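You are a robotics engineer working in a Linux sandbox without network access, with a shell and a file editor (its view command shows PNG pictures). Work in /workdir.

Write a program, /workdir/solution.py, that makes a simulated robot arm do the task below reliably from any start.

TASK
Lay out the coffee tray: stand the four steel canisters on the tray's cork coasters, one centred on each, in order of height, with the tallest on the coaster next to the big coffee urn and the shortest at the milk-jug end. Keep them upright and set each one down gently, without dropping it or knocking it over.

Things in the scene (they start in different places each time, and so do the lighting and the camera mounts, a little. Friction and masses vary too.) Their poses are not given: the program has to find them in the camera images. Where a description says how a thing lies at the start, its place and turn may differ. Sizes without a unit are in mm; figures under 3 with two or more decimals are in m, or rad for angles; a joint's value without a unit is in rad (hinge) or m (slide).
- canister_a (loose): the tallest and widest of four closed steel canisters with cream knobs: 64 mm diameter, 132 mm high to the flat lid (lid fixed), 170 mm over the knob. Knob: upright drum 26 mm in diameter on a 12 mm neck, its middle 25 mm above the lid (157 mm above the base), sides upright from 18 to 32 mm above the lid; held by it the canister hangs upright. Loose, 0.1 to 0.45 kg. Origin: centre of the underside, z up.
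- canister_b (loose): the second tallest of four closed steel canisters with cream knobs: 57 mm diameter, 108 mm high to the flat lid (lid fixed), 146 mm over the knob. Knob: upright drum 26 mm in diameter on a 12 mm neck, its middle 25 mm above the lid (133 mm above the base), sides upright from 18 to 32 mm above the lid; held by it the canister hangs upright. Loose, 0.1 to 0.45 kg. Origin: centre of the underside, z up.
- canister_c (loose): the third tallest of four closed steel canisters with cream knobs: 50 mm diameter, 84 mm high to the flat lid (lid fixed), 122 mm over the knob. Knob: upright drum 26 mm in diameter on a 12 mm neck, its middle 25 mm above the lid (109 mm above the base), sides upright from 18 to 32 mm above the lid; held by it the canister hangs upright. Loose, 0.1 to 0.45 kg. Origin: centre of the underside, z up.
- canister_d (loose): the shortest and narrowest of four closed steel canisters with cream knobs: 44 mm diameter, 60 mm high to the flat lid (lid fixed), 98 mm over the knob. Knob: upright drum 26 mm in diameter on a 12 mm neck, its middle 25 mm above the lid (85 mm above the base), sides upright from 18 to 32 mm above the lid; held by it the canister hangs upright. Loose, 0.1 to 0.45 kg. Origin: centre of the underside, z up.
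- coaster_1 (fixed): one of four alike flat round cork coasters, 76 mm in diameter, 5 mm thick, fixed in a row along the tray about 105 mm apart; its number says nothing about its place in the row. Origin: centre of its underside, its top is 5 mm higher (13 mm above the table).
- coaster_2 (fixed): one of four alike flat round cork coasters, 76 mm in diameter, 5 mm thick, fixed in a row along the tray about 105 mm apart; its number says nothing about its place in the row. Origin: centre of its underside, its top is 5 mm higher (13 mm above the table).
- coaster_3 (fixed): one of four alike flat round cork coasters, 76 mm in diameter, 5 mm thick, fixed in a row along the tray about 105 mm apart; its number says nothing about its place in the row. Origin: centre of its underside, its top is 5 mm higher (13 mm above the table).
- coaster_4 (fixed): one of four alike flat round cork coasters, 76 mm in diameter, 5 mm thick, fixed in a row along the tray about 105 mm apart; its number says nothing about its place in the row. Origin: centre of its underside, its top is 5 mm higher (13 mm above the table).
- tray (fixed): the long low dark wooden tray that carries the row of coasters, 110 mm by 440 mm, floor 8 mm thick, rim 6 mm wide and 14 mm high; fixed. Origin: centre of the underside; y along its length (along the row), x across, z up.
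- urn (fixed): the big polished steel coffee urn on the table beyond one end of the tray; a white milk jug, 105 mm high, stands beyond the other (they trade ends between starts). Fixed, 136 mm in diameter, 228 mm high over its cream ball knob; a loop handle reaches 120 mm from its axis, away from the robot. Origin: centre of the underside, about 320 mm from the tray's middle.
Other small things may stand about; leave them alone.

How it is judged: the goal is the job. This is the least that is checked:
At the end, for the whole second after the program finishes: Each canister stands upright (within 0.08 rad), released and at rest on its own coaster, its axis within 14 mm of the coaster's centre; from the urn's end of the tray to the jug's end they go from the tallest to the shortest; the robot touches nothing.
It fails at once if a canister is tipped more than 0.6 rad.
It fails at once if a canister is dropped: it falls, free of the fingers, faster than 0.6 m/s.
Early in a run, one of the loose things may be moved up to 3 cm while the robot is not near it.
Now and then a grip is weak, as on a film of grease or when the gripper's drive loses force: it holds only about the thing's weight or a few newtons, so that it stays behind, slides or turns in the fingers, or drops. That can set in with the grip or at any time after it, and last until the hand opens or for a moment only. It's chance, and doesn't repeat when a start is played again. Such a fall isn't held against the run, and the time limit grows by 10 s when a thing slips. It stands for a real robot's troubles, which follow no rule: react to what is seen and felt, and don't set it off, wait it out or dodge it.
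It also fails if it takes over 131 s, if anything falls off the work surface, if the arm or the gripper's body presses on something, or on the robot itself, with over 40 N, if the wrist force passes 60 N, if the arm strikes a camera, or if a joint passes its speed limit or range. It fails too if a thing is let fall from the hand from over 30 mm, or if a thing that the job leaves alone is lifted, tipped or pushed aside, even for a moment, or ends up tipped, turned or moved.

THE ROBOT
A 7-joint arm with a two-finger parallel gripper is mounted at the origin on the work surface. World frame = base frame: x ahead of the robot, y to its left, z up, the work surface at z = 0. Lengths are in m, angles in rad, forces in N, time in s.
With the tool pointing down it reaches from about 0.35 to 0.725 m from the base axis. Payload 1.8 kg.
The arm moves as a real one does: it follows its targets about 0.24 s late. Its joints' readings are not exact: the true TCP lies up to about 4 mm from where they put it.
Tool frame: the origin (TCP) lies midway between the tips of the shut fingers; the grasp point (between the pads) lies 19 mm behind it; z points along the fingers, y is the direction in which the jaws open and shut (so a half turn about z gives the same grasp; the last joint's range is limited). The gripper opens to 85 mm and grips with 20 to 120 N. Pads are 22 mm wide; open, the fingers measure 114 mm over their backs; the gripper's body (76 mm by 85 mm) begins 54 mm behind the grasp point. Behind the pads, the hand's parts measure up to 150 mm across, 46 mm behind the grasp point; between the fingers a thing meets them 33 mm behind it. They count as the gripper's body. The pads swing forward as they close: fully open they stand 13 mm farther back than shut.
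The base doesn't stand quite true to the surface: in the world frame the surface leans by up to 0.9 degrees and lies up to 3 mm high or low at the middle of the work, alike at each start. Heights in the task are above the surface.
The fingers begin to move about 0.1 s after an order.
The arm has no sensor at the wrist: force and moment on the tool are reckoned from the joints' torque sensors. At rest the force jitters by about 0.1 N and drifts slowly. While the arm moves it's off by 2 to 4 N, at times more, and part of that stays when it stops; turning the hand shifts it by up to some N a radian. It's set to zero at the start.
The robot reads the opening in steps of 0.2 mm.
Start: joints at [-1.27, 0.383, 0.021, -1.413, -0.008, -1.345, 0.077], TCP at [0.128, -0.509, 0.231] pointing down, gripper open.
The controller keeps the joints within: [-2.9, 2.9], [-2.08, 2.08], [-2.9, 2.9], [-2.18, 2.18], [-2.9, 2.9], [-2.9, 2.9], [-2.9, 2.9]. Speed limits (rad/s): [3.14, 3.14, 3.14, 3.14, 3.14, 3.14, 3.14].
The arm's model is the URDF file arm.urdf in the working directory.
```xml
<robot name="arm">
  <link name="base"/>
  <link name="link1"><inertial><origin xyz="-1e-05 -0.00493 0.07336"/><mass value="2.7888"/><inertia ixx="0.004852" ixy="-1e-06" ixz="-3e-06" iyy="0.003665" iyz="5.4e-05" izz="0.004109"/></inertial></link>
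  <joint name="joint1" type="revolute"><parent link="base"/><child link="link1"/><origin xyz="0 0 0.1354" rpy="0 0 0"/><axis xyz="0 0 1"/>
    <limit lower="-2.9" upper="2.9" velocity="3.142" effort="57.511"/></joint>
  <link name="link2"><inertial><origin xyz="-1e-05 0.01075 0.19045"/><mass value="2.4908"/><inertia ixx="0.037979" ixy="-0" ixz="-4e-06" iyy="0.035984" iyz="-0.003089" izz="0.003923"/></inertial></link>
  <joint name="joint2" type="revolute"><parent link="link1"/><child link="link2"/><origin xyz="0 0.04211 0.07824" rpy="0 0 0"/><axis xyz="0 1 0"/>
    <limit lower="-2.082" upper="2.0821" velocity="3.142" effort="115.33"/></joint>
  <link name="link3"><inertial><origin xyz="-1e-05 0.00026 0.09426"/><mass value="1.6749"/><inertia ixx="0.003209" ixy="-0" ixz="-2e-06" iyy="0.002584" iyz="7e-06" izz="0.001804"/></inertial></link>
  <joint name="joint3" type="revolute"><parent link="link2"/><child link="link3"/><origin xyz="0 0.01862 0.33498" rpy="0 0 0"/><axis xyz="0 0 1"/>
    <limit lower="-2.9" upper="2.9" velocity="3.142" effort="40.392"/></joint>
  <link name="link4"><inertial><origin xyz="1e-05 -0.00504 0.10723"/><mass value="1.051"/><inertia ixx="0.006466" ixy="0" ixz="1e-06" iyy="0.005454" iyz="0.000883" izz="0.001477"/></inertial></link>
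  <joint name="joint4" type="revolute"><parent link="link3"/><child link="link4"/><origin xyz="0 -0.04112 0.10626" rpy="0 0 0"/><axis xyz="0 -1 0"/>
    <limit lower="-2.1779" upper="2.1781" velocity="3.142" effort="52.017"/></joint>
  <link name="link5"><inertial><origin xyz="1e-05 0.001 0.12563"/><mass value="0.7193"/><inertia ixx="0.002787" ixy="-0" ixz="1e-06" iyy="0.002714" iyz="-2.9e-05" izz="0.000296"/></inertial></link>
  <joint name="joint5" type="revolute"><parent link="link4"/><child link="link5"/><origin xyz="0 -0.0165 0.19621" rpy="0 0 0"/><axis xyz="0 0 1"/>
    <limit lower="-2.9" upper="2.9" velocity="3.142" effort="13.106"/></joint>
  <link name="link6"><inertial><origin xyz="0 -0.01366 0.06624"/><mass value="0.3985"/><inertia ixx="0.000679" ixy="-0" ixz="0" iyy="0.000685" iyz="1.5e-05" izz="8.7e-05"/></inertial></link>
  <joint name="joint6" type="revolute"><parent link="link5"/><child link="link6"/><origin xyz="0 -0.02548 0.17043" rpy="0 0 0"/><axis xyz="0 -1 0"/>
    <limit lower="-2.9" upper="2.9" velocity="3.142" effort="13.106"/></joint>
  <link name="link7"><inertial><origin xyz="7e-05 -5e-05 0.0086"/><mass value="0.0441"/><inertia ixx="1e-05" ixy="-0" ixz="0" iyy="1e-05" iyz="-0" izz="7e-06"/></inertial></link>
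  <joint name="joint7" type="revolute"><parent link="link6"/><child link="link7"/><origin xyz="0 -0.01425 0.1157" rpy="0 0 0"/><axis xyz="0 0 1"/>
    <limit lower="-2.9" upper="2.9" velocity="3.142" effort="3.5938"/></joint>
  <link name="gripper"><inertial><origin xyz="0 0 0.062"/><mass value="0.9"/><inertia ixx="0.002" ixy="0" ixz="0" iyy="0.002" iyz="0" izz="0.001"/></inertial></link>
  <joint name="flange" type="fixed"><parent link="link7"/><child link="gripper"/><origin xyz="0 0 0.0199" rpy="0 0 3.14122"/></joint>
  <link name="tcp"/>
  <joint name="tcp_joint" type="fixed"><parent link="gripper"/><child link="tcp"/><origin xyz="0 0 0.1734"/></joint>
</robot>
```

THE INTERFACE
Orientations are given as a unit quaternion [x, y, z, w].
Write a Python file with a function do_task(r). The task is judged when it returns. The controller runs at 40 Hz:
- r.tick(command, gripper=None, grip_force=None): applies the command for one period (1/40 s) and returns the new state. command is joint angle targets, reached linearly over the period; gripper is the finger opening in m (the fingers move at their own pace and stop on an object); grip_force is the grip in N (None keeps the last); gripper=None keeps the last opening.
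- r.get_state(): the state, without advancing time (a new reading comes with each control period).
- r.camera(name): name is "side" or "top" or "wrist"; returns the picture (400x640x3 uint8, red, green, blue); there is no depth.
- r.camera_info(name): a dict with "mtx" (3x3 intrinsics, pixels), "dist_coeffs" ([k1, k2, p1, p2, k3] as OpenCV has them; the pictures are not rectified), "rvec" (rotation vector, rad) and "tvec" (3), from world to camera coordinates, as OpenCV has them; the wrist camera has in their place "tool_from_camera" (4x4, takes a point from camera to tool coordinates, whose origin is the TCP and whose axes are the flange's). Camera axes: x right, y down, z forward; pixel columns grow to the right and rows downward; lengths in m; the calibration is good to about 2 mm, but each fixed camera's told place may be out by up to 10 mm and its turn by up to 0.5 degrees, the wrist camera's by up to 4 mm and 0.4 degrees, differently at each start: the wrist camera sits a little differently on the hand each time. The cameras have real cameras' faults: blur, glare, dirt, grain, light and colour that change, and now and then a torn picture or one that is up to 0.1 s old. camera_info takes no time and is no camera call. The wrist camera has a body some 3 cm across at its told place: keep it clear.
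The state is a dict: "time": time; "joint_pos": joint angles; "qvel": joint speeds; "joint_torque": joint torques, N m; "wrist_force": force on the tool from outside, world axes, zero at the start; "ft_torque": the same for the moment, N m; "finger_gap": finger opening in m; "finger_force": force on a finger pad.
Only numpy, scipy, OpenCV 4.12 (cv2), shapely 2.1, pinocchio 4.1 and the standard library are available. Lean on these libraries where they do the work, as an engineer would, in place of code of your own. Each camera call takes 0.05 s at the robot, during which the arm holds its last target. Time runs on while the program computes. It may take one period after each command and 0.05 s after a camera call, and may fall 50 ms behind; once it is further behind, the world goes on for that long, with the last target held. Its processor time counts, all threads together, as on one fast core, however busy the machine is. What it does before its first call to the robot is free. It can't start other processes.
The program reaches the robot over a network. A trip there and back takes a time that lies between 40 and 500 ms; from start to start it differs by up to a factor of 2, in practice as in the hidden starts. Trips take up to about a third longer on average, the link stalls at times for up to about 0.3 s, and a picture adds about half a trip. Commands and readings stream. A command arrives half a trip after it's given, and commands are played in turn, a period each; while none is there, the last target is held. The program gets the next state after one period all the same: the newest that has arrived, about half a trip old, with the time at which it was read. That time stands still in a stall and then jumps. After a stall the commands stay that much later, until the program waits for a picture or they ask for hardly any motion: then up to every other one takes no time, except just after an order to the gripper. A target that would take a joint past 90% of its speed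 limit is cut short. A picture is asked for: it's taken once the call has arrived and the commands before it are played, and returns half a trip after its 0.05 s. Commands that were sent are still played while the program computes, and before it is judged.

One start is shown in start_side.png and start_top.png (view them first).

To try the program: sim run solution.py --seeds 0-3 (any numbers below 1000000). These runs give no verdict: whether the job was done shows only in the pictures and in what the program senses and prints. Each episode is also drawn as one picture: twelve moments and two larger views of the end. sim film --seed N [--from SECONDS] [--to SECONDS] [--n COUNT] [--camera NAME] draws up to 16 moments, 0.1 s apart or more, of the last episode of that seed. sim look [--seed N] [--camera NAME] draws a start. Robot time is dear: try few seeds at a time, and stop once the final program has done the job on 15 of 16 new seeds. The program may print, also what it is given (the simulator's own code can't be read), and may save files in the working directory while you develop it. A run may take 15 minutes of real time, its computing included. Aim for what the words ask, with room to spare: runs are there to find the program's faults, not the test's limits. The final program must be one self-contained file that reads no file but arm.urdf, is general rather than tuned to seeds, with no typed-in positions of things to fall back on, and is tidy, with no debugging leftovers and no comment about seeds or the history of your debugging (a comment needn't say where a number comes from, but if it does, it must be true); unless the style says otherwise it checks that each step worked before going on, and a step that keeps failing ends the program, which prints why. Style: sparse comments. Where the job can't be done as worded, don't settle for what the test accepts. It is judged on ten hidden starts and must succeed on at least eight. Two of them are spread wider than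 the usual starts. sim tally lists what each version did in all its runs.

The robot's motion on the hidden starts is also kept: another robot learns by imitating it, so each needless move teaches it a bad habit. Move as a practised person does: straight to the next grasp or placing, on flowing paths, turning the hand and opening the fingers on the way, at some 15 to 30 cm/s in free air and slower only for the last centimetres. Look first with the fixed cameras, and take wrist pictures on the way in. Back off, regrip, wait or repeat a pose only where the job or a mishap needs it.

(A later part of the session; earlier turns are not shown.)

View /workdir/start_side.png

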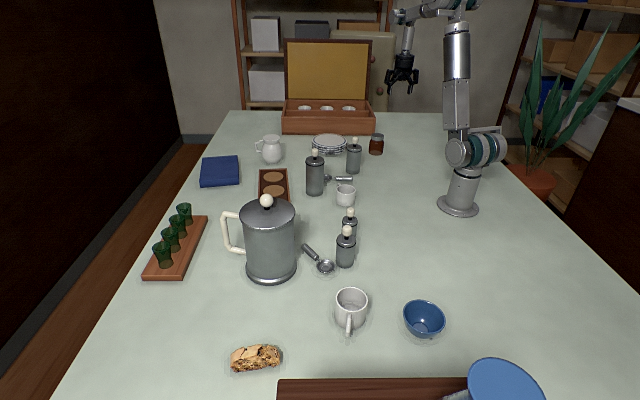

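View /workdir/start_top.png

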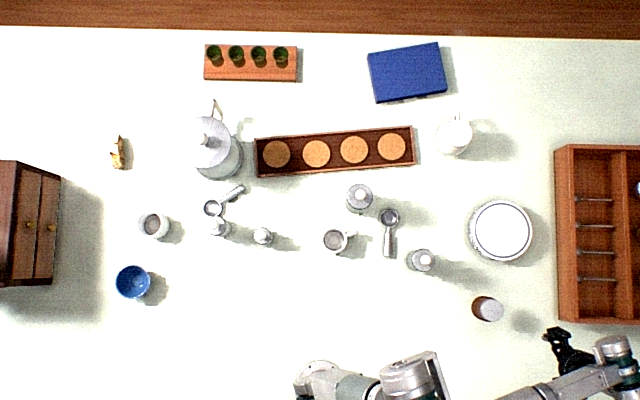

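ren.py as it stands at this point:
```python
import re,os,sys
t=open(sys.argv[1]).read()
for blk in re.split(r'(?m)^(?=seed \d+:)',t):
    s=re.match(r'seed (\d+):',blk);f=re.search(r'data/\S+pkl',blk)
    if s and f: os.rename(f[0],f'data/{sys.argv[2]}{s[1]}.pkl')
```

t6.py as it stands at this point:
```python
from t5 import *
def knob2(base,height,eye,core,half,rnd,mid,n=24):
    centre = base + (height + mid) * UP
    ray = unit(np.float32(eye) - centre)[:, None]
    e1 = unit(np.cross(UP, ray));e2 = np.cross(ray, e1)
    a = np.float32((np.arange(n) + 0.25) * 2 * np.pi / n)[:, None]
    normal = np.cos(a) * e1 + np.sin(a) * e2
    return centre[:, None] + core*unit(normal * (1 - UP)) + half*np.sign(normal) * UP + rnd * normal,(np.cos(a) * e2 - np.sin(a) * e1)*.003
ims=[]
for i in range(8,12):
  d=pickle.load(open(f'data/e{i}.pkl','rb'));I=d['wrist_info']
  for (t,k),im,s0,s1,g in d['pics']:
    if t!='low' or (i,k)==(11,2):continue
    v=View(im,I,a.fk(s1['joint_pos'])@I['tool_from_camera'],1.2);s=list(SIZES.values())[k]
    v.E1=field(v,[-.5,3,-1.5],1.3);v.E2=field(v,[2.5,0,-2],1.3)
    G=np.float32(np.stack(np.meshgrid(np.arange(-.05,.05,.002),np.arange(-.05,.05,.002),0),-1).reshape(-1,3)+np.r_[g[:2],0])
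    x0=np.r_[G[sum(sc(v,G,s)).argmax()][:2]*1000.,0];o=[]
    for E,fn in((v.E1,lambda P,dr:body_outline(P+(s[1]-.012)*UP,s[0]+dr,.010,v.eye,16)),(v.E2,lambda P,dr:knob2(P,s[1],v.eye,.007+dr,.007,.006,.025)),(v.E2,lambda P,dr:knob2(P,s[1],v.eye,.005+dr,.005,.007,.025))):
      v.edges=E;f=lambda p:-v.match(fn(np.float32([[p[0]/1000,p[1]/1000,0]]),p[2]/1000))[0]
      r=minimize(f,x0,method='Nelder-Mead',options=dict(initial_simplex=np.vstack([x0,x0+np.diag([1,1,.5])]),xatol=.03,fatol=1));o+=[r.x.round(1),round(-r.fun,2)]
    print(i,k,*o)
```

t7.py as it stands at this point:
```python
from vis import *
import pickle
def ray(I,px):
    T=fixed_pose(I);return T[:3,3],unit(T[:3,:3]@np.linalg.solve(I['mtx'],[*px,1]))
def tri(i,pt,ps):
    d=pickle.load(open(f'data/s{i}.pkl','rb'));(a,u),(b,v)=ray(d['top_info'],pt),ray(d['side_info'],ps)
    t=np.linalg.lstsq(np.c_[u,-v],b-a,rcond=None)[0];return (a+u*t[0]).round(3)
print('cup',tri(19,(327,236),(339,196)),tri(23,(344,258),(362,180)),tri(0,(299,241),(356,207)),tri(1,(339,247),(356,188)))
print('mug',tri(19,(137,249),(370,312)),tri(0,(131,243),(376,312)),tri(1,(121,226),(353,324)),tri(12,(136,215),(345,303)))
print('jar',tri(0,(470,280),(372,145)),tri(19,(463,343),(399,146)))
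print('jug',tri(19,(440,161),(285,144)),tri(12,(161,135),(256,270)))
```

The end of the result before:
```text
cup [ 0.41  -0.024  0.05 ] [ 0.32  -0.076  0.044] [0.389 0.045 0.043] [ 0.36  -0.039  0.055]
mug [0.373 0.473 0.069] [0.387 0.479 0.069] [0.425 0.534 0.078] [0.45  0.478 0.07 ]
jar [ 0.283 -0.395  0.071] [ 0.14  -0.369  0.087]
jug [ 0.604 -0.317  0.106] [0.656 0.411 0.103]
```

```bash
cd /workdir; cat > solution.py <<'E'
"""Stand four canisters on the tray's coasters, the tallest next to the urn."""
import itertools
from collections import namedtuple

import cv2
import numpy as np
import pinocchio as pin
from scipy import ndimage
from scipy.optimize import minimize

Size = namedtuple("Size", "radius height")
SIZES = {"a": Size(0.032, 0.132), "b": Size(0.0285, 0.108), "c": Size(0.025, 0.084), "d": Size(0.022, 0.060)}
KNOB_R, KNOB_MID, KNOB_TOP = 0.013, 0.025, 0.038
COASTER_R, COASTER_Z = 0.038, 0.013
ROW = 0.105 * np.array([-1.5, -0.5, 0.5, 1.5])
TRAY_HALF = (0.22, 0.055)
URN, URN_TOP, JUG, URN_OUT = Size(0.068, 0.185), 0.228, Size(0.05, 0.105), 0.32
CLUTTER_H = 0.075  # cups and the like, which are not looked for

DT = 1 / 40
OPENING, GRIP_FORCE = 0.060, 40
TIP_OVER_LID = 0.011
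FAST, SLOW, CREEP, ACCEL, JOINT_SPEED = 0.28, 0.08, 0.015, 0.7, 1.5
WRIST_ABOVE_TCP, SHOULDER_Z, MAX_STRETCH, MIN_RADIUS = 0.309, 0.214, 0.797, 0.33
UP = np.float32([0, 0, 1])


class Failure(Exception):
    pass


class Mishap(Exception):
    pass


def unit(v):
    return v / (np.linalg.norm(v, axis=-1, keepdims=True) + 1e-9)


def distance(a, b):
    return np.hypot(a[..., 0] - b[..., 0], a[..., 1] - b[..., 1])


# Outlines: points and edge steps for a batch of places, with the darker side on the same hand.

def arc(centre, radius, angles, step):
    c, s = np.cos(angles), np.sin(angles)
    points = centre[:, None] + radius * np.stack([c, s, 0 * c], -1)
    return points, np.stack([-s * step, c * step, 0 * c], -1) * radius + 0 * points


def coaster_outline(place, n=32):
    step = 2 * np.pi / n
    return arc(place + COASTER_Z * UP, COASTER_R, np.float32([np.arange(n) * step]), step)


def tray_outline(place, along):
    along = np.float32([*along, 0])
    corners = [i * TRAY_HALF[0] * along + j * TRAY_HALF[1] * np.cross(UP, along)
               for i, j in ((1, 1), (1, -1), (-1, -1), (-1, 1))]
    points, steps = [], []
    for a, b, n in zip(corners, np.roll(corners, -1, 0), (4, 10, 4, 10)):
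        points += [a + (b - a) * (k + 0.5) / n for k in range(n)]
        steps += [(b - a) / n] * n
    return place[:, None] + 0.008 * UP + np.float32(points), np.float32(steps)


def cylinder_outline(base, radius, height, eye, n=10):
    to_eye = eye - base
    facing = np.arctan2(to_eye[:, 1:2], to_eye[:, :1])
    half = np.arccos(np.minimum(1, radius / (np.hypot(to_eye[:, :1], to_eye[:, 1:2]) + 1e-9)))
    u = np.float32((np.arange(n) + 0.5) / n * 2 - 1)
    parts = [arc(base, radius, facing + half * u, 2 * half / n),
             arc(base + height * UP, radius, facing + np.pi + (np.pi - half) * u, 2 * (np.pi - half) / n)]
    for side in (1, -1):
        points = arc(base, radius, facing + side * half, 0)[0] + (u[::2, None] + 1 + 1 / n) / 2 * height * UP
        parts.append((points, (half[..., None] > 0) * UP * (side * height * 2 / n) + 0 * points))
    points, steps = (np.concatenate(p, 1) for p in zip(*parts))
    return points, -steps


def lid_outline(base, size, eye):
    return cylinder_outline(base + (size.height - 0.012) * UP, size.radius + 0.0007, 0.010, eye, 16)


def knob_outline(base, size, eye, n=14, only_over_lid=False):
    centre = base + (size.height + KNOB_MID) * UP
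    ray = unit(eye - centre)[:, None]
    e1 = unit(np.cross(UP, ray))
    e2 = np.cross(ray, e1)
    a = np.float32((np.arange(n) + 0.25) * 2 * np.pi / n)[:, None]
    normal = np.cos(a) * e1 + np.sin(a) * e2
    points = centre[:, None] + 0.0055 * (unit(normal * (1 - UP)) + np.sign(normal) * UP) + 0.007 * normal
    steps = (np.cos(a) * e2 - np.sin(a) * e1) * (KNOB_R * 2 * np.pi / n)
    if only_over_lid:
        behind = points - ray * (points[..., 2:] - base[:, None, 2:] - size.height) / ray[..., 2:]
        steps = steps * (distance(behind, base[:, None]) < size.radius)[..., None]
    return points, steps


class View:
    """A rectified picture, the camera's pose, and edge fields for steel and for cream or cork."""

    def __init__(self, picture, info, pose, steel_mix, warm_mix, blur, sharpness):
        self.eye = np.float32(pose[:3, 3])
        self.to_pixels = np.float32(pose[:3, :3] @ info["mtx"].T)
        self.rgb = np.float32(cv2.undistort(picture, info["mtx"], info["dist_coeffs"]))
        self.steel = self.edge_field(steel_mix, blur, sharpness)
        self.warm = self.edge_field(warm_mix, blur, sharpness)

    def edge_field(self, mix, blur, sharpness):
        grey = cv2.GaussianBlur(self.rgb @ np.float32(mix), (0, 0), blur)
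        gx, gy = cv2.Scharr(grey, -1, 1, 0) / 32, cv2.Scharr(grey, -1, 0, 1) / 32
        size = cv2.magnitude(gx, gy)
        floor = 0.3 + 2 * float(np.median(size[::4, ::4])) + sharpness * cv2.blur(size, (9, 9))
        scale = cv2.magnitude(size, floor)
        return cv2.merge([gx / scale, gy / scale])

    def project(self, points):
        p = (points - self.eye) @ self.to_pixels
        return np.float32(p[..., :2] / np.maximum(p[..., 2:], 1e-3))

    def sees(self, points, border):
        px = self.project(points)
        return ((px > border) & (px < np.array(self.rgb.shape[1::-1]) - border)).all(-1)

    def match(self, field, outline):
        points, steps = outline
        px = self.project(points)
        d = self.project(points + 0.05 * steps) - px
        length = np.hypot(d[..., 0], d[..., 1])
        edge = cv2.remap(field, px, None, cv2.INTER_LINEAR)
        agree = (edge[..., 0] * d[..., 1] - edge[..., 1] * d[..., 0]) / (length + 1e-9)
        return (agree * agree * agree * length).sum(-1) / (length.sum(-1) + 1e-9)

    def coaster_score(self, places):
        return self.match(self.warm, coaster_outline(places))


class FixedView(View):
    def __init__(self, r, name, weights):
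        info = r.camera_info(name)
        T = np.eye(4)
        T[:3, :3], T[:3, 3] = cv2.Rodrigues(info["rvec"])[0], info["tvec"]
        picture = cv2.addWeighted(r.camera(name), 0.5, r.camera(name), 0.5, 0)
        super().__init__(picture, info, np.linalg.inv(T), (0.6, 0.3, 0.1), (0.6, 0.3, 0.1), 1.0, 0.4)
        smooth = cv2.GaussianBlur(self.rgb, (0, 0), 1.2) + 5
        self.tone = np.log(smooth / np.median(smooth[100:360:4, 160:480:4], (0, 1)))
        self.weights = np.float32(weights)

    def colour(self, points):
        """Mean log colour of each group of points, relative to the table's."""
        return cv2.remap(self.tone, self.project(points), None, cv2.INTER_LINEAR).mean(1).T

    def canister_cues(self, bases, size):
        to_eye = self.eye - bases
        angles = np.arctan2(to_eye[:, 1:2], to_eye[:, :1]) + np.float32([-1.3, -0.65, 0, 0.65, 1.3])
        lid = self.colour(arc(bases + size.height * UP, 0.75 * size.radius, angles, 0)[0])
        knob = self.colour(bases[:, None] + (size.height + 0.028) * UP)
        cream = knob[0] - knob[2]
        return np.stack([
            self.match(self.steel, cylinder_outline(bases, *size, self.eye)),
            self.match(self.warm, knob_outline(bases, size, self.eye, only_over_lid=True)),
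            np.clip(knob[0] - lid[0], -0.3, 0.6),
            np.clip(knob[0], -1, 0.1),
            np.clip(cream, -0.2, 0.12),
            -np.clip(np.abs(lid[0] - lid[2]) - 0.12, 0, 0.5) - np.clip(cream - 0.4, 0, 0.5)], -1)

    def canister_score(self, bases, size):
        return self.canister_cues(bases, size) @ self.weights

    def urn_score(self, bases):
        return self.match(self.steel, cylinder_outline(bases, URN.radius - 0.002, URN.height, self.eye))


class WristView(View):
    def __init__(self, picture, info, tool):
        super().__init__(picture, info, tool @ info["tool_from_camera"], (-0.3, 2.3, -1), (2.5, 0, -2), 1.6, 0.7)
        self.tcp = tool[:3, 3]

    def canister_score(self, bases, size):
        return (self.match(self.steel, lid_outline(bases, size, self.eye))
                + self.match(self.warm, knob_outline(bases, size, self.eye, 20)))

    def search(self, score, centre, reach, z_play, step):
        """The best-scoring place within reach of centre, and its score."""
        offsets = np.arange(-reach, reach + step / 2, step)
        grid = np.stack(np.meshgrid(offsets, offsets, 0), -1).reshape(-1, 3)
        grid = np.float32(grid[np.linalg.norm(grid, axis=1) <= reach] + centre)
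        start = np.float64(grid[in_batches(score, grid).argmax()])
        # The third unknown runs along the line of sight, which keeps the three apart.
        sight = (self.eye - start) / (self.eye[2] - start[2])

        def place(p):
            return start + [p[0], p[1], 0] + z_play * np.tanh(p[2] / 0.005) * sight

        fit = minimize(lambda p: -score(np.float32([place(p)]))[0], np.zeros(3), method="Nelder-Mead",
                       options=dict(initial_simplex=np.eye(4, 3, -1) * 0.0012, xatol=2e-4, fatol=1, maxfev=70))
        return place(fit.x), -fit.fun

    def find_canister(self, size, centre, reach, z_play=0.015):
        step = (self.eye[2] - centre[2] - size.height) / 90
        place, score = self.search(lambda p: self.canister_score(p, size), centre, reach, z_play, step)
        self.last = (size, place, score)
        return place if score > 0.55 else None

    def find_coaster(self, centre, reach):
        place, score = self.search(self.coaster_score, np.r_[centre, 0], reach, 0.0, 0.003)
        self.last = ("coaster", place, score)
        return place[:2] if score > 0.15 else None


# The first look: score maps over the table, from the fixed cameras.

STEP = 0.004
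GRID = np.float32(np.stack(np.meshgrid(np.arange(0.18, 0.82, STEP), np.arange(-0.6, 0.6, STEP), 0,
                                       indexing="ij"), -1)[:, :, 0])
RADIUS = distance(GRID, np.zeros(2))


def in_batches(score, places):
    return np.concatenate([score(p) for p in np.array_split(places, len(places) // 1500 + 1)])


def score_map(score, where):
    scores = np.zeros(where.shape, np.float32)
    if where.any():
        scores[where] = in_batches(score, GRID[where])
    return scores


def near(xy, radius):
    return distance(GRID, xy) < radius


def peak(scores):
    i = np.unravel_index(scores.argmax(), scores.shape)
    return np.float64(GRID[i][:2]), float(scores[i])


def peaks(scores, count, apart):
    found = []
    for _ in range(count):
        found.append(peak(scores))
        scores = scores * ~near(found[-1][0], apart)
    return found


def shifted(scores, by):
    return cv2.warpAffine(scores, np.float32([[1, 0, by[1] / STEP], [0, 1, by[0] / STEP]]), scores.shape[::-1])


def spread(scores, dx, dy):
    """The best score within dx, dy of each place, discounted with distance."""
    for axis, reach in enumerate((dx, dy)):
        discount = -0.15 * np.linspace(-1, 1, 2 * round(reach / STEP) + 1) ** 2
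        scores = ndimage.grey_dilation(scores, structure=np.expand_dims(discount, 1 - axis))
    return scores


Tray = namedtuple("Tray", "score centre along coasters")


def find_tray(view):
    tone = score_map(lambda p: np.float32([1, 0, -1]) @ view.colour(p[:, None]), RADIUS > 0)
    discs = score_map(view.coaster_score, ndimage.binary_dilation(tone > 0.2, iterations=2))
    loose = spread(discs, 0.008, 0.012)
    fits = []
    for heading in np.pi / 2 + np.arange(-0.6, 0.6, 0.02):
        along = np.array([np.cos(heading), np.sin(heading)])
        row = np.mean([shifted(loose, s * along) for s in ROW], 0).ravel()
        best = np.argpartition(row, -300)[-300:]
        centres = GRID.reshape(-1, 3)[best]
        scores = row[best] + view.match(view.steel, tray_outline(centres, along))
        fits.append((scores.max(), np.float64(centres[scores.argmax(), :2]), along))
    score, centre, along = max(fits, key=lambda fit: fit[0])
    return Tray(score, centre, along, [peak(discs * near(centre + s * along, 0.02)) for s in ROW])


def assign_canisters(maps):
    """The best place for each size, no two alike, and whether any rival choice comes close."""
    choices = [c for c in itertools.product(*(peaks(m, 5, 0.03) for m in maps))
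               if all(distance(p[0], q[0]) > 0.055 for p, q in itertools.combinations(c, 2))]
    if not choices:
        raise Failure("the fixed cameras do not show four canisters")
    choices.sort(key=lambda c: -sum(score for _, score in c))
    best, total = choices[0], sum(score for _, score in choices[0])
    rivals = [c for c in choices if sum(score for _, score in c) > total - 0.25]
    sure = [score > 1.6 and all(distance(c[k][0], xy) < 0.04 for c in rivals) for k, (xy, score) in enumerate(best)]
    return [xy for xy, _ in best], sure


class Scene:
    """What is known of where things stand. Coasters are listed from the urn's end."""

    def __init__(self, r):
        top = FixedView(r, "top", (1.0, 0.8, 0.5, 0.3, 1, 1))
        side = FixedView(r, "side", (1.2, 0.3, 0.5, 0.5, 1, 1))
        top_tray, side_tray = find_tray(top), find_tray(side)
        top_works = top_tray.score > 0.9
        tray = top_tray if top_works else side_tray
        if tray.score < 0.55:
            raise Failure("the fixed cameras do not show the tray")
        shifts = [p - q for p, _ in tray.coasters for q, score in side_tray.coasters
                  if score > 0.6 and distance(p, q) < 0.045]
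        side_shift = np.mean(shifts, 0) if shifts else np.zeros(2)

        def fused(score, where):
            both = spread(shifted(score_map(lambda p: score(side, p), where), side_shift), 0.012, 0.02).clip(0)
            if top_works:
                both += spread(score_map(lambda p: score(top, p), where), 0.004, 0.004).clip(0)
            return both

        ends = [peak(fused(FixedView.urn_score, near(tray.centre + s * tray.along, 0.06))) for s in (-URN_OUT, URN_OUT)]
        if abs(ends[0][1] - ends[1][1]) < 0.08:
            raise Failure("cannot tell at which end the urn stands")
        urn_end = int(ends[1][1] > ends[0][1])
        self.centre, self.along = tray.centre, tray.along * (1 - 2 * urn_end)
        self.urn, self.jug = ends[urn_end][0], self.centre + URN_OUT * self.along
        coasters = [xy if score > 0.6 else tray.centre + s * tray.along for (xy, score), s in zip(tray.coasters, ROW)]
        self.coasters = dict(zip(SIZES, coasters[::1 - 2 * urn_end]))
        self.measured = set()

        self.free = (RADIUS > 0.3) & (RADIUS < 0.76) & ~self.on_tray(GRID, 0.01) & ~near(self.urn, 0.07)
        self.free &= (GRID[..., :2] - self.centre) @ [tray.along[1], -tray.along[0]] < 0
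        places, sure = assign_canisters([fused(lambda view, p: view.canister_score(p, size), self.free)
                                         for size in SIZES.values()])
        self.canisters = dict(zip(SIZES, places))
        self.doubtful = {name for name, ok in zip(SIZES, sure) if not ok}
        self.placed = set()

    def on_tray(self, points, margin=0.0):
        d = points[..., :2] - self.centre
        return ((np.abs(d @ self.along) < TRAY_HALF[0] + margin)
                & (np.abs(d @ [self.along[1], -self.along[0]]) < TRAY_HALF[1] + margin))

    def base(self, name):
        xy = self.canisters[name]
        return np.r_[xy, COASTER_Z if self.on_tray(xy, 0.01) else 0.0]

    def obstacles(self, without=None):
        """Upright cylinders, with margins: x, y, radius, top."""
        rows = [(*self.urn, URN.radius + 0.025, URN.height + 0.025), (*self.urn, 0.045, URN_TOP + 0.015),
                (*self.jug, JUG.radius + 0.03, JUG.height + 0.015)]
        for name, size in SIZES.items():
            if name != without:
                x, y, z = self.base(name)
                margin = 0.015 if name in self.placed else 0.04
                rows += [(x, y, size.radius + margin, z + size.height + 0.012),
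                         (x, y, KNOB_R + margin, z + size.height + KNOB_TOP + 0.018)]
        return np.array(rows)


# Poses are x, y, z of the TCP and the heading of the camera's side of the downward hand.

# Upright cylinders that cover the hand: tool x, tool y, radius, height of the underside over the TCP.
HAND = np.array([(0, 0.036, 0.014, 0), (0, -0.036, 0.014, 0), (0, 0.045, 0.028, 0.04), (0, -0.045, 0.028, 0.04),
                 (0, 0, 0.05, 0.052), (0.072, 0.022, 0.03, 0.08)])


def gaps(poses, parts, obstacles):
    """Sideways and upward gaps for each pose, part and obstacle."""
    c, s = np.cos(poses[:, 3:]), np.sin(poses[:, 3:])
    centres = poses[:, None, :2] + np.stack([c * parts[:, 0] + s * parts[:, 1], s * parts[:, 0] - c * parts[:, 1]], -1)
    return (distance(centres[:, :, None], obstacles) - parts[:, 2, None] - obstacles[:, 2],
            poses[:, 2, None, None] + parts[:, 3, None] - obstacles[:, 3])


def facing_pose(point, obstacles):
    """The pose at point whose heading is nearest to straight out and leaves the hand room."""
    turns = np.arange(-1.8, 1.81, 0.15)
    poses = np.c_[np.tile(point, (len(turns), 1)), np.arctan2(point[1], point[0]) + turns]
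    overlap = (-np.maximum(*gaps(poses, HAND, obstacles))).clip(0).max(1).sum(1)
    return poses[np.argmin(np.abs(turns) + 150 * overlap)]


def rounded(points, blends):
    """A line through the points with its corners rounded, sampled every 4 mm or less."""
    t = np.linspace(0, 1, 16)[:, None]
    pieces = [points[:1]]
    for a, b, c, (before, after) in zip(points, points[1:], points[2:], blends):
        pieces.append(b + (1 - t) ** 2 * before * unit(a - b) + t ** 2 * after * unit(c - b))
    line = np.vstack(pieces + [points[-1:]])
    s = np.r_[0, np.linalg.norm(np.diff(line, axis=0), axis=1).cumsum()]
    samples = np.linspace(0, s[-1], int(s[-1] / 0.004) + 4)
    return np.stack([np.interp(samples, s, x) for x in line.T], -1)


def with_heading(line, start, end):
    u = np.linspace(0, 1, len(line))
    return np.c_[line, start[3] + (end[3] - start[3]) * u * u * (3 - 2 * u)]


def arch(start, end, rise, drop, height, bow, blend):
    a, b = np.r_[start[:2], height], np.r_[end[:2], height]
    middle = (a + b) / 2 + bow * unit(np.cross(UP, b - a))
    leg = np.linalg.norm(middle - a)
    blend = min(blend, leg * (0.5 if bow else 1))
    blends = [(height - start[2] - rise, blend), (leg - blend,) * 2, (blend, height - end[2] - drop)]
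    return with_heading(rounded(np.array([start[:3], a, middle, b, end[:3]]), blends), start, end)


def route(start, end, rise, drop, obstacles, carried=None):
    """The shortest clear arch that leaves straight up for rise and arrives straight down for drop."""
    parts = HAND if carried is None else np.vstack([HAND, (0, 0, carried.radius, -carried.height - TIP_OVER_LID)])
    side, up = gaps(np.array([start, end]), parts, obstacles)
    allowed = np.where(up < 0, side - 0.002, 0).min(0).clip(max=0)
    inner = min(MIN_RADIUS, np.hypot(*start[:2]), np.hypot(*end[:2]))

    def intrusion(path):
        side, up = gaps(path, parts, obstacles)
        radius = np.hypot(path[:, 0], path[:, 1])
        between = np.minimum(distance(path, start) - 0.01, distance(path, end) - 0.025)
        return max(0, np.minimum(allowed - side, -up).max(), (inner - radius).max(),
                   np.minimum(between, CLUTTER_H - path[:, 2] - parts[:, 3].min()).max(),
                   5 * (np.hypot(radius, path[:, 2] + WRIST_ABOVE_TCP - SHOULDER_Z).max() - MAX_STRETCH))

    lowest = max(start[2] + rise + (0.015 if rise else 0), end[2] + drop + 0.02)
    best = (np.inf, None, None)
    for bow in (0, 0.04, -0.04, 0.08, -0.08, 0.13, -0.13, 0.2, -0.2):
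        for height, blend in itertools.product(lowest + np.arange(0, 0.2, 0.012), (0.12, 0.05)):
            path = arch(start, end, rise, drop, height, bow, blend)
            length = np.linalg.norm(np.diff(path[:, :3], axis=0), axis=1).sum() + 0.5 * (height - lowest)
            if length > best[0]:
                break
            depth = intrusion(path[::2])
            if length + 30 * depth < best[0]:
                best = (length + 30 * depth, depth, path)
    if best[1] > 0.02:
        raise Failure("no clear path for the hand")
    return best[2]


def glide(start, end):
    """A short move that is done with going sideways before it is done with going down."""
    u = np.linspace(0, 1, 24)[:, None]
    v = np.minimum(1, u / 0.75)
    path = start + (end - start) * v * v * (3 - 2 * v)
    path[:, 2:3] = start[2] + (end[2] - start[2]) * u
    return path


class Arm:
    def __init__(self, r):
        self.model = pin.buildModelFromUrdf("arm.urdf")
        self.data = self.model.createData()
        self.frame = self.model.getFrameId("tcp")
        self.r = r
        self.camera = r.camera_info("wrist")
        self.state = r.get_state()
        self.q = np.array(self.state["joint_pos"])
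        tool = self.tool(self.q)
        self.goal = np.r_[tool[:3, 3], np.arctan2(tool[1, 0], tool[0, 0])]
        self.holding = False

    def tool(self, q):
        pin.framesForwardKinematics(self.model, self.data, q)
        return self.data.oMf[self.frame].homogeneous.copy()

    def position(self):
        return self.tool(self.state["joint_pos"])[:3, 3]

    def solve(self, pose, q):
        c, s = np.cos(pose[3]), np.sin(pose[3])
        wanted = np.array([[c, s, 0], [s, -c, 0], [0, 0, -1]])
        moving = [0, 1, 3, 4, 5, 6]
        q = q.copy()
        for _ in range(2):
            tool = self.tool(q)
            error = np.r_[pose[:3] - tool[:3, 3], pin.log3(wanted @ tool[:3, :3].T)]
            J = pin.computeFrameJacobian(self.model, self.data, q, self.frame, pin.LOCAL_WORLD_ALIGNED)[:, moving]
            q[moving] += np.linalg.solve(J.T @ J + 1e-5 * np.eye(6), J.T @ error)
        if np.linalg.norm(error[:3]) > 0.003 or (np.abs(q) > self.model.upperPositionLimit - 0.02).any():
            raise Failure(f"{pose[:3].round(3)} is out of reach")
        return q

    def tick(self, pose=None, **grip):
        if pose is not None:
            self.q, self.goal = self.solve(pose, self.q), pose
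        self.state = self.r.tick(self.q, **grip)
        if self.holding and self.state["finger_gap"] < 0.019:
            self.holding = False
            raise Mishap("it slipped out of the fingers")

    def follow(self, path, top_speed=FAST, first=0.0, last=0.0, **grip):
        steps = np.diff(path[:, :3], axis=0)
        ds = np.linalg.norm(steps, axis=1) + 1e-6
        joints = list(itertools.accumulate(path[1:], lambda q, pose: self.solve(pose, q), initial=self.q))
        by_joints = JOINT_SPEED * ds / (np.abs(np.diff(joints, axis=0)).max(1) + 1e-9)
        bend = np.linalg.norm(np.diff(unit(steps), axis=0), axis=1) / ds[1:]
        limit = np.minimum(np.sqrt(ACCEL / (bend + 1e-6)), np.minimum(by_joints[1:], top_speed))
        speed = np.r_[first, limit, last]
        for i in range(len(ds)):
            speed[i + 1] = min(speed[i + 1], np.sqrt(speed[i] ** 2 + 2 * ACCEL * ds[i]))
        for i in reversed(range(len(ds))):
            speed[i] = min(speed[i], np.sqrt(speed[i + 1] ** 2 + ACCEL * ds[i]))
        times = np.r_[0, (2 * ds / (speed[1:] + speed[:-1])).cumsum()]
        ticks = np.linspace(0, times[-1], int(times[-1] / DT) + 2)[1:]
        for pose in np.stack([np.interp(ticks, times, x) for x in path.T], -1):
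            self.tick(pose, **grip)

    def settle(self, within):
        for _ in range(60):
            if np.linalg.norm(self.position() - self.goal[:3]) < within:
                return
            self.tick()
        raise Failure("the arm does not reach its target")

    def look(self):
        # The picture dates from about midway between the readings before and after the call.
        before = self.state["joint_pos"]
        picture = self.r.camera("wrist")
        self.state = self.r.get_state()
        return WristView(picture, self.camera, self.tool((before + self.state["joint_pos"]) / 2))

    def grip(self):
        for _ in range(80):
            gap, time = self.state["finger_gap"], self.state["time"]
            self.tick(gripper=0.0, grip_force=GRIP_FORCE)
            at_rest = self.state["time"] > time and abs(self.state["finger_gap"] - gap) < 0.0003
            if at_rest and gap < OPENING - 0.012 and (self.state["finger_force"] > 1 or gap < 0.03):
                break
        if abs(self.state["finger_gap"] - 2 * KNOB_R) > 0.006:
            raise Mishap("the fingers did not close on its knob")
        self.holding = True

    def release(self):
        self.holding = False
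        for _ in range(80):
            self.tick(gripper=OPENING)
            if self.state["finger_gap"] > 0.036:
                return
        raise Failure("the fingers do not open")

    def touch_down(self, lowest):
        """Creeps down until something bears the load, or to the height lowest."""
        forces = []
        while self.goal[2] > lowest:
            self.tick(self.goal - [0, 0, CREEP * DT, 0])
            forces.append(self.state["wrist_force"][2])
            if len(forces) > 6 and min(forces[-2:]) > np.median(forces[:-3][-16:]) + 3:
                self.tick(np.r_[self.goal[:2], self.position()[2], self.goal[3]])
                return
        self.settle(0.003)


class Job:
    def __init__(self, r):
        self.arm = Arm(r)
        self.scene = Scene(r)
        self.rise = 0.0

    def travel(self, end, drop, last=0.0):
        path = route(self.arm.goal, end, self.rise, drop, self.scene.obstacles())
        self.arm.follow(path, last=last, gripper=OPENING)
        self.rise = 0.0

    def scan(self):
        """Looks for the unplaced canisters all over one wrist picture."""
        scene = self.scene
        self.arm.settle(0.006)
        view = self.arm.look()
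        for name in SIZES.keys() - scene.placed:
            size = SIZES[name]
            visible = view.sees(GRID + size.height * UP, 15) & (RADIUS < 0.78)
            knobs = score_map(lambda p: view.match(view.warm, knob_outline(p, size, view.eye, 10)), visible)
            scores = score_map(lambda p: view.canister_score(p, size), ndimage.maximum_filter(knobs, 3) > 0.12)
            for xy, _ in peaks(scores, 2, 0.03):
                place = view.find_canister(size, np.r_[xy, COASTER_Z * scene.on_tray(xy)], 0.008, 0.012)
                if place is not None and all(distance(place, scene.canisters[n]) > 0.04 for n in scene.placed):
                    scene.canisters[name] = place[:2]
                    scene.doubtful.discard(name)
                    break

    def clear_doubts(self):
        """Looks from above where the doubtful canisters may be, then along the whole reach."""
        scene = self.scene
        hints = sorted((scene.canisters[n] for n in scene.doubtful), key=lambda xy: distance(xy, self.arm.goal))
        sweep = [(0.42, bearing) for bearing in (-0.7, 0, 0.7)] + [(0.58, bearing) for bearing in (0.4, -0.4)]
        if self.arm.goal[1] > 0:
            sweep = [(radius, -bearing) for radius, bearing in sweep]
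        for radius, bearing in [(min(np.hypot(*xy), 0.6), np.arctan2(xy[1], xy[0])) for xy in hints] + sweep:
            if not scene.doubtful:
                return
            self.travel(np.array([radius * np.cos(bearing), radius * np.sin(bearing), 0.30, bearing]), -0.02)
            self.scan()
        if scene.doubtful:
            raise Failure(f"canister {', '.join(sorted(scene.doubtful))} is not to be seen standing upright")

    def locate(self, name, view, reach):
        place = view.find_canister(SIZES[name], self.scene.base(name), reach)
        if place is None:
            self.scene.doubtful.add(name)
            raise Mishap("it is not where it was expected")
        self.scene.canisters[name] = place[:2]

    def grasp_pose(self, name):
        point = self.scene.base(name) + (SIZES[name].height + TIP_OVER_LID) * UP
        return facing_pose(point, self.scene.obstacles(without=name))

    def pick(self, name):
        arm, scene = self.arm, self.scene
        above = self.grasp_pose(name) + [0, 0, 0.045, 0]
        if distance(arm.goal, above) > 0.02 or arm.goal[2] > above[2] + 0.02:
            self.travel(above, 0.015, last=SLOW)
        self.locate(name, arm.look(), 0.055)
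        for _ in range(3):
            self.rise = 0.02
            arm.follow(glide(arm.goal, self.grasp_pose(name)), 0.12, first=SLOW / 2)
            arm.settle(0.012)
            view = arm.look()
            self.locate(name, view, 0.02)
            if distance(scene.canisters[name], arm.goal) < 0.005:
                break
        else:
            raise Mishap("the fingers do not come round its knob")
        arm.grip()
        for other in SIZES.keys() - scene.placed - {name}:
            if view.sees(scene.base(other) + SIZES[other].height * UP, 20):
                place = view.find_canister(SIZES[other], scene.base(other), 0.045)
                if place is not None:
                    scene.canisters[other] = place[:2]

    def measure_coasters(self, name, view):
        scene = self.scene
        found = view.find_coaster(scene.coasters[name], 0.045)
        if found is None:
            return False
        shift = found - scene.coasters[name]
        scene.measured.add(name)
        scene.coasters[name] = found
        for other in SIZES.keys() - scene.measured:
            scene.coasters[other] = scene.coasters[other] + shift
        return True

    def place(self, name):
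        arm, scene, size = self.arm, self.scene, SIZES[name]
        hang = arm.goal[2] - scene.base(name)[2]
        obstacles = scene.obstacles(without=name)
        above = facing_pose(np.r_[scene.coasters[name], COASTER_Z + hang + 0.028], obstacles)
        # Coming in a little short keeps the coaster's far edge in view past the canister.
        short = np.array([np.cos(above[3]), np.sin(above[3]), 0, 0])
        above = above - (0.005 if scene.measured else 0.015) * short
        arm.follow(route(arm.goal, above, 0.03, 0.012, obstacles, size), last=SLOW)
        for attempt in range(3):
            view = arm.look()
            held = view.find_canister(size, view.tcp - hang * UP, 0.012, 0.025)
            if self.measure_coasters(name, view):
                break
            arm.follow(glide(arm.goal, arm.goal - 0.015 * short + [0, 0, 0.02, 0]), 0.12)
            arm.settle(0.002)
        else:
            raise Failure(f"the coaster for canister {name} is not to be seen")
        offset = np.zeros(2) if held is None else (held - view.tcp)[:2]
        sunk = 0 if held is None else max(0, view.tcp[2] - held[2] - hang - 0.005)
        resting = COASTER_Z + hang
        target = np.r_[scene.coasters[name] - offset, resting + sunk + 0.006, above[3]]
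        arm.follow(glide(arm.goal, target), SLOW, first=SLOW / 2, last=CREEP)
        arm.touch_down(resting - 0.008)
        arm.release()
        scene.canisters[name] = scene.coasters[name]
        view = arm.look()
        self.locate(name, view, 0.025)
        coaster = view.find_coaster(scene.coasters[name], 0.012)
        error = distance(scene.canisters[name], scene.coasters[name] if coaster is None else coaster)
        if error > 0.007:
            raise Mishap(f"it stands {1000 * error:.0f} mm off centre")
        scene.placed.add(name)
        print(f"canister {name} stands {1000 * error:.1f} mm from its coaster's centre")

    def lay_out(self, name):
        for _ in range(5):
            self.clear_doubts()
            try:
                self.pick(name)
                self.place(name)
                return
            except Mishap as mishap:
                print(f"canister {name}: {mishap}")
                self.recover(name)
        raise Failure(f"canister {name} could not be placed in five tries")

    def recover(self, name):
        arm, scene = self.arm, self.scene
        if arm.state["finger_gap"] < 0.019:
            scene.canisters[name] = arm.position()[:2]
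            scene.doubtful.add(name)
            arm.release()
            self.scan()
        else:
            arm.release()

    def run(self):
        for name in SIZES:
            self.lay_out(name)
        self.arm.follow(glide(self.arm.goal, self.arm.goal + [0, 0, 0.09, 0]))
        self.arm.settle(0.005)


def do_task(r):
    try:
        Job(r).run()
    except Failure as failure:
        print(f"stopped: {failure}")
E
cat > dbg.py <<'E'

import pickle,os,time as _t
REC={'log':[],'pics':[],'ev':[]}
class _R:
    def __init__(s,r):s.r=r;s.camera_info=r.camera_info;s.get_state=r.get_state
    def tick(s,q,**k):
        st=s.r.tick(q,**k);REC['log'].append((np.array(q),k,st));return st
    def camera(s,n):
        s0=s.r.get_state();im=s.r.camera(n);REC['pics'].append((n,im,s0,s.r.get_state()));return im
def _wrap(cls,n):
    f=getattr(cls,n)
    def g(s,*a,**k):
        REC['ev'].append((n,len(REC['log']),len(REC['pics'])))
        return f(s,*a,**k)
    setattr(cls,n,g)
for c,ns in((Arm,'follow grip release touch_down look'),(Job,'pick place scan recover')):
    for n in ns.split():_wrap(c,n)
_s=WristView.search
def _search(s,score,centre,reach,z,step):
    p,sc=_s(s,score,centre,reach,z,step);REC['ev'].append(('fit',len(REC['log']),len(REC['pics']),np.array(centre),reach,p,sc,s.tcp,z));return p,sc
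WristView.search=_search
_do=do_task
def do_task(r):
    for n in('top','side','wrist'):REC[n+'_info']=r.camera_info(n)
    try:_do(_R(r))
    finally:
        f=f"data/r{_t.time_ns()}_{os.getpid()}.pkl";pickle.dump(REC,open(f,"wb"));print(f)
E
cat > go.sh <<'E'
cat solution.py dbg.py > x.py; sim run x.py --seeds $1 > log; python ren.py log r; grep -v -e drawn -e data/ log
E
cat > off.py <<'E'
from solution import *
import pickle,time,sys,glob
np.set_printoptions(precision=3,suppress=True,linewidth=200)
class Fake:
    def __init__(s,f):
        s.d=pickle.load(open(f,'rb'))
        if 'pics' in s.d and 'top' not in s.d:
            for c in('top','side'):s.d[c]=[p[1] for p in s.d['pics'] if p[0]==c]
        s.k=0
    def camera_info(s,n):return s.d.get(n+'_info')
    def camera(s,n):s.k+=1;return s.d[n][s.k%2]
    def get_state(s):return {'joint_pos':np.array([-1.27, 0.383, 0.021, -1.413, -0.008, -1.345, 0.077])}
if __name__=='__main__':
  for i in range(24):
    t=time.process_time();s=Scene(Fake(f'data/s{i}.pkl'))
    print(i,*s.canisters.values(),s.doubtful,'urn',s.urn,s.coasters['a'],s.coasters['d'],round(time.process_time()-t,2))
E
OMP_NUM_THREADS=1 python off.py
```

```text
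0 [0.464 0.376] [0.492 0.196] [ 0.456 -0.044] [ 0.456 -0.172] {'a', 'd'} urn [0.672 0.232] [0.652 0.076] [ 0.612 -0.232] 1.53
1 [0.472 0.048] [ 0.36  -0.376] [ 0.52  -0.036] [0.46  0.336] set() urn [0.592 0.388] [0.632 0.232] [ 0.668 -0.076] 1.49
2 [0.372 0.268] [0.548 0.024] [ 0.44  -0.328] [0.424 0.2  ] set() urn [0.648 0.312] [0.671 0.157] [ 0.7  -0.16] 1.51
3 [0.396 0.156] [ 0.344 -0.256] [ 0.5   -0.124] [0.544 0.296] set() urn [0.628 0.192] [0.628 0.036] [ 0.628 -0.284] 1.44
4 [ 0.436 -0.136] [0.448 0.088] [ 0.368 -0.232] [0.396 0.332] set() urn [ 0.636 -0.348] [ 0.64  -0.188] [0.612 0.124] 1.48
5 [ 0.436 -0.224] [0.412 0.132] [ 0.428 -0.08 ] [0.384 0.296] set() urn [0.576 0.384] [0.568 0.236] [ 0.536 -0.084] 1.3
6 [0.428 0.224] [ 0.548 -0.036] [ 0.536 -0.16 ] [0.516 0.112] set() urn [ 0.644 -0.268] [ 0.664 -0.108] [0.672 0.212] 1.59
7 [ 0.444 -0.232] [0.504 0.308] [0.456 0.196] [ 0.376 -0.348] set() urn [0.62  0.248] [0.604 0.088] [ 0.576 -0.224] 1.45
8 [0.5   0.036] [ 0.332 -0.316] [ 0.432 -0.036] [0.368 0.348] {'a', 'd', 'c', 'b'} urn [0.632 0.276] [0.64  0.069] [ 0.672 -0.245] 1.03
9 [ 0.54  -0.016] [ 0.464 -0.224] [0.488 0.132] [0.368 0.276] set() urn [0.644 0.304] [0.672 0.152] [ 0.696 -0.164] 1.55
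10 [ 0.468 -0.104] [0.4   0.204] [0.492 0.176] [ 0.36 -0.22] set() urn [ 0.576 -0.36 ] [ 0.6   -0.212] [0.636 0.108] 1.45
11 [0.348 0.26 ] [ 0.416 -0.192] [0.34  0.196] [ 0.416 -0.052] {'a', 'c', 'b'} urn [0.636 0.22 ] [0.604 0.06 ] [ 0.56  -0.244] 1.41
12 [ 0.28 -0.32] [0.432 0.268] [0.508 0.024] [ 0.412 -0.1  ] set() urn [ 0.604 -0.208] [ 0.608 -0.052] [0.64  0.264] 1.49
13 [0.364 0.416] [ 0.52  -0.092] [0.404 0.204] [ 0.448 -0.184] set() urn [ 0.636 -0.276] [ 0.632 -0.108] [0.656 0.204] 1.55
14 [0.448 0.284] [ 0.5   -0.048] [0.384 0.196] [ 0.524 -0.18 ] set() urn [ 0.652 -0.304] [ 0.636 -0.14 ] [0.6   0.172] 1.49
15 [ 0.372 -0.24 ] [0.384 0.2  ] [0.476 0.144] [ 0.484 -0.244] set() urn [ 0.576 -0.332] [ 0.6  -0.18] [0.644 0.128] 1.45
16 [0.464 0.004] [0.36 0.36] [ 0.436 -0.2  ] [ 0.508 -0.068] set() urn [0.616 0.18 ] [0.62  0.028] [ 0.604 -0.296] 1.5
17 [0.464 0.032] [ 0.436 -0.184] [0.412 0.232] [ 0.32  -0.252] set() urn [ 0.596 -0.292] [ 0.596 -0.132] [0.616 0.184] 1.49
18 [0.472 0.08 ] [ 0.48  -0.052] [ 0.528 -0.384] [0.376 0.204] set() urn [0.692 0.24 ] [0.68  0.088] [ 0.652 -0.224] 1.64
19 [0.52 0.22] [0.436 0.328] [ 0.52  -0.064] [ 0.472 -0.34 ] set() urn [0.692 0.312] [0.67  0.156] [ 0.628 -0.16 ] 1.5
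20 [ 0.416 -0.284] [0.512 0.052] [ 0.476 -0.088] [0.428 0.352] set() urn [ 0.628 -0.256] [ 0.624 -0.096] [0.62 0.22] 1.47
21 [ 0.424 -0.22 ] [ 0.468 -0.3  ] [0.536 0.016] [0.492 0.236] set() urn [0.696 0.228] [0.66  0.076] [ 0.624 -0.236] 1.45
22 [ 0.496 -0.012] [ 0.464 -0.28 ] [ 0.384 -0.224] [0.416 0.228] set() urn [ 0.612 -0.26 ] [ 0.62  -0.092] [0.608 0.212] 1.38
23 [0.488 0.164] [0.4   0.192] [ 0.436 -0.048] [ 0.36  -0.248] set() urn [ 0.636 -0.308] [ 0.636 -0.14 ] [0.612 0.172] 1.6
```

```bash
cd /workdir; python - <<'E'
s=open('solution.py').read()
a=s.index("def find_tray");b=s.index("def assign_canisters")
s=s[:a]+'''def find_tray(view):
    """The best fit of the row of coasters, the tray's rim and the urn beyond one end."""
    ahead = (GRID[..., 0] > 0.35) & (RADIUS < 0.9)
    redness = score_map(lambda p: np.float32([1, 0, -1]) @ view.colour(p[:, None]), ahead)
    discs = score_map(view.coaster_score, ndimage.binary_dilation(redness > 0.2, iterations=2))
    loose = spread(discs, 0.008, 0.012)
    fits = []
    for heading in np.pi / 2 + np.arange(-0.6, 0.6, 0.02):
        along = np.array([np.cos(heading), np.sin(heading)])
        row = sum(shifted(loose, s * along) for s in ROW).ravel() / len(ROW)
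        best = np.argpartition(row, -200)[-200:]
        centres = GRID.reshape(-1, 3)[best]
        scores = row[best] + view.match(view.steel, tray_outline(centres, along))
        fits += [(score, np.float64(centre[:2]), along) for score, centre in zip(scores, centres) if score > 0.3]
    trays = []
    for score, centre, along in sorted(fits, key=lambda fit: -fit[0])[:600]:
        if len(trays) < 3 and all(np.linalg.norm(centre - t.centre) > 0.04 for t in trays):
            urn = max(score_map(view.urn_score, near(centre + s * along, 0.03)).max() for s in (-URN_OUT, URN_OUT))
            coasters = [peak(discs * near(centre + s * along, 0.02)) for s in ROW]
            trays.append(Tray(score + urn, centre, along, coasters))
    return max(trays, key=lambda t: t.score, default=Tray(0, None, None, []))


'''+s[b:]
s=s.replace("top_tray.score > 0.9","top_tray.score > 1.2").replace("tray.score < 0.55","tray.score < 0.8")
open('solution.py','w').write(s)
E
cat > t8.py <<'E'
from off import *
for i in range(24):
    r=Fake(f'data/s{i}.pkl');t=find_tray(FixedView(r,'top',0));s=find_tray(FixedView(r,'side',0))
    print(i,'%.2f %.2f'%(t.score,s.score),s.centre,s.centre-t.centre if t.score else None,s.along-t.along if t.score else None)
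import cProfile;cProfile.run('Scene(r)',sort='tottime')
E
OMP_NUM_THREADS=1 python t8.py | head -45
```

```text
0 2.15 1.47 [ 0.62 -0.06] [-0.012  0.016] [0. 0.]
1 1.76 1.13 [0.66  0.068] [ 0.016 -0.012] [0.04  0.005]
2 1.65 1.29 [0.688 0.012] [0.004 0.012] [0. 0.]
3 2.15 1.39 [ 0.628 -0.128] [ 0.    -0.004] [0. 0.]
4 2.31 1.81 [ 0.636 -0.012] [0.012 0.02 ] [-0.02  -0.002]
5 1.98 1.56 [0.552 0.076] [0.004 0.004] [-0.02   0.001]
6 1.93 1.78 [0.664 0.064] [0.004 0.016] [0. 0.]
7 2.17 1.38 [ 0.596 -0.064] [0.004 0.004] [0. 0.]
8 0.00 1.56 [0.644 0.008] None None
9 2.07 1.17 [0.668 0.02 ] [-0.008  0.028] [-0.04  -0.004]
10 2.36 1.89 [ 0.62  -0.028] [0.004 0.02 ] [0. 0.]
11 2.10 1.61 [ 0.608 -0.088] [0.024 0.   ] [0. 0.]
12 2.04 1.78 [0.628 0.112] [0.008 0.008] [-0.04   0.003]
13 2.14 2.02 [0.632 0.04 ] [-0.012 -0.008] [-0.02   0.001]
14 2.18 1.92 [0.624 0.008] [0.012 0.   ] [0. 0.]
15 2.12 1.67 [ 0.616 -0.008] [0.   0.02] [-0.02   0.003]
16 1.78 1.38 [ 0.62 -0.14] [ 0.016 -0.008] [-0.04   0.001]
17 2.29 2.03 [0.62  0.004] [ 0.016 -0.024] [-0.02   0.001]
18 2.06 1.52 [ 0.664 -0.048] [0.    0.024] [0. 0.]
19 1.90 1.76 [ 0.652 -0.012] [ 0.004 -0.012] [-0.02   0.003]
20 2.05 2.04 [0.636 0.068] [0.012 0.004] [0. 0.]
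21 2.14 1.59 [ 0.62  -0.072] [-0.02   0.008] [0. 0.]
22 1.87 1.78 [0.616 0.064] [0.004 0.012] [0.02  0.001]
23 2.38 2.03 [0.628 0.028] [0.004 0.016] [-0.02  -0.002]
         136230 function calls in 1.562 seconds

   Ordered by: internal time

   ncalls  tottime  percall  cumtime  percall filename:lineno(function)
     1196    0.384    0.000    0.384    0.000 solution.py:119(project)
      144    0.220    0.002    0.328    0.002 solution.py:86(knob_outline)
      120    0.158    0.001    0.158    0.001 {method 'argpartition' of 'numpy.ndarray' objects}
     1683    0.099    0.000    0.099    0.000 {method 'reduce' of 'numpy.ufunc' objects}
      765    0.093    0.000    0.093    0.000 {remap}
      486    0.086    0.000    0.086    0.000 {warpAffine}
      431    0.076    0.000    0.520    0.001 solution.py:127(match)
      160    0.067    0.000    0.150    0.001 solution.py:68(cylinder_outline)
      791    0.063    0.000    0.085    0.000 solution.py:46(arc)
        2    0.048    0.024    0.437    0.218 solution.py:264(find_tray)
     2571    0.043    0.000    0.043    0.000 solution.py:40(distance)
     1726    0.021    0.000    0.022    0.000 shape_base.py:380(stack)
      120    0.021    0.000    0.044    0.000 solution.py:57(tray_outline)
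      480    0.015    0.000    0.015    0.000 solution.py:78(<genexpr>)
      768    0.015    0.000    0.040    0.000 numeric.py:1556(cross)
      144    0.014    0.000    1.049    0.007 solution.py:155(canister_cues)
Traceback (most recent call last):
  File "/workdir/t8.py", line 5, in <module>
    import cProfile;cProfile.run('Scene(r)',sort='tottime')
                    ~~~~~~~~~~~~^^^^^^^^^^^^^^^^^^^^^^^^^^^
BrokenPipeError: [Errno 32] Broken pipe
```

```bash
cd /workdir; python - <<'E'
s=open('solution.py').read()
s=s.replace('''        self.to_pixels = np.float32(pose[:3, :3] @ info["mtx"].T)
''','''        self.to_pixels = info["mtx"] @ np.linalg.inv(pose)[:3]
''')
s=s.replace('''        p = (points - self.eye) @ self.to_pixels
        return np.float32(p[..., :2] / np.maximum(p[..., 2:], 1e-3))
''','''        px = cv2.perspectiveTransform(np.float32(points).reshape(1, -1, 3), self.to_pixels)
        return px.reshape(*points.shape[:-1], 2)
''')
s=s.replace('''        best = np.argpartition(row, -200)[-200:]
''','''        best = np.flatnonzero(row >= max(0.1, 0.75 * row.max()))[:2000]
        if not len(best):
            continue
''')
open('solution.py','w').write(s)
E
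OMP_NUM_THREADS=1 python off.py | sed -n '1,3p;9p'; OMP_NUM_THREADS=1 python t8.py 2>&1| head -24 | cut -d' ' -f1-12 | tr '\n' ';'; sh go.sh 2-3
```

```text
0 [0.464 0.376] [0.492 0.196] [ 0.456 -0.044] [ 0.456 -0.172] {'d', 'a'} urn [0.672 0.232] [0.652 0.076] [ 0.612 -0.232] 1.07
1 [0.472 0.048] [ 0.36  -0.376] [ 0.52  -0.036] [0.46  0.336] set() urn [0.592 0.388] [0.632 0.232] [ 0.668 -0.076] 1.07
2 [0.372 0.268] [0.548 0.024] [ 0.44  -0.328] [0.424 0.2  ] set() urn [0.648 0.312] [0.671 0.157] [ 0.7  -0.16] 1.12
8 [0.5   0.036] [ 0.332 -0.316] [ 0.432 -0.036] [0.368 0.348] {'b', 'd', 'a', 'c'} urn [0.624 0.34 ] [0.625 0.164] [ 0.66  -0.144] 0.63
0 2.15 1.47 [ 0.62 -0.06] [-0.012  0.016] [0. 0.];1 1.76 1.13 [0.66  0.068] [ 0.016 -0.012] [0.04  0.005];2 1.65 1.29 [0.688 0.012] [0.004 0.012] [0. 0.];3 2.15 1.39 [ 0.628 -0.128] [ 0.    -0.004];4 2.31 1.81 [ 0.636 -0.012] [0.012 0.02 ] [-0.02  -0.002];5 1.98 1.56 [0.552 0.076] [0.004 0.004] [-0.02   0.001];6 1.93 1.78 [0.664 0.064] [0.004 0.016] [0. 0.];7 2.17 1.38 [ 0.596 -0.064] [0.004 0.004] [0. 0.];8 0.00 1.56 [0.644 0.008] None None;9 2.07 1.17 [0.668 0.02 ] [-0.008  0.028] [-0.04  -0.004];10 2.36 1.89 [ 0.62  -0.028] [0.004 0.02 ] [0. 0.];11 2.10 1.61 [ 0.608 -0.088] [0.024 0.   ] [0.;12 2.04 1.78 [0.628 0.112] [0.008 0.008] [-0.04   0.003];13 2.14 2.02 [0.632 0.04 ] [-0.012 -0.008] [-0.02   0.001];14 2.18 1.92 [0.624 0.008] [0.012 0.   ] [0. 0.];15 2.12 1.67 [ 0.616 -0.008] [0.   0.02] [-0.02 ;16 1.78 1.38 [ 0.62 -0.14] [ 0.016 -0.008] [-0.04  ;17 2.29 2.03 [0.62  0.004] [ 0.016 -0.024] [-0.02  ;18 2.06 1.52 [ 0.664 -0.048] [0.    0.024] [0.;19 1.90 1.76 [ 0.652 -0.012] [ 0.004 -0.012] [-0.02  ;20 2.05 2.04 [0.636 0.068] [0.012 0.004] [0. 0.];21 2.14 1.59 [ 0.62  -0.072] [-0.02   0.008] [0.;22 1.87 1.78 [0.616 0.064] [0.004 0.012] [0.02  0.001];23 2.38 2.03 [0.628 0.028] [0.004 0.016] [-0.02  -0.002];seed 2: ran (27.27 s, 2.13 s of it while the program computed)
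  peaks (forces smoothed over 0.04 s; joint_speed as a share of its limit): {'wrist_N': 8.42, 'joint_speed': 0.25}
  printed:
    canister a: it is not where it was expected
    stopped: canister a is not to be seen standing upright
seed 3: ran (30.58 s, 1.65 s of it while the program computed)
  peaks (forces smoothed over 0.04 s; joint_speed as a share of its limit): {'wrist_N': 8.94, 'joint_speed': 0.47}
  printed:
    canister a: it is not where it was expected
    canister a: it slipped out of the fingers
    canister a: it slipped out of the fingers
    canister a: it is not where it was expected
    canister a: it is not where it was expected
    stopped: canister a could not be placed in five tries
2 run
```

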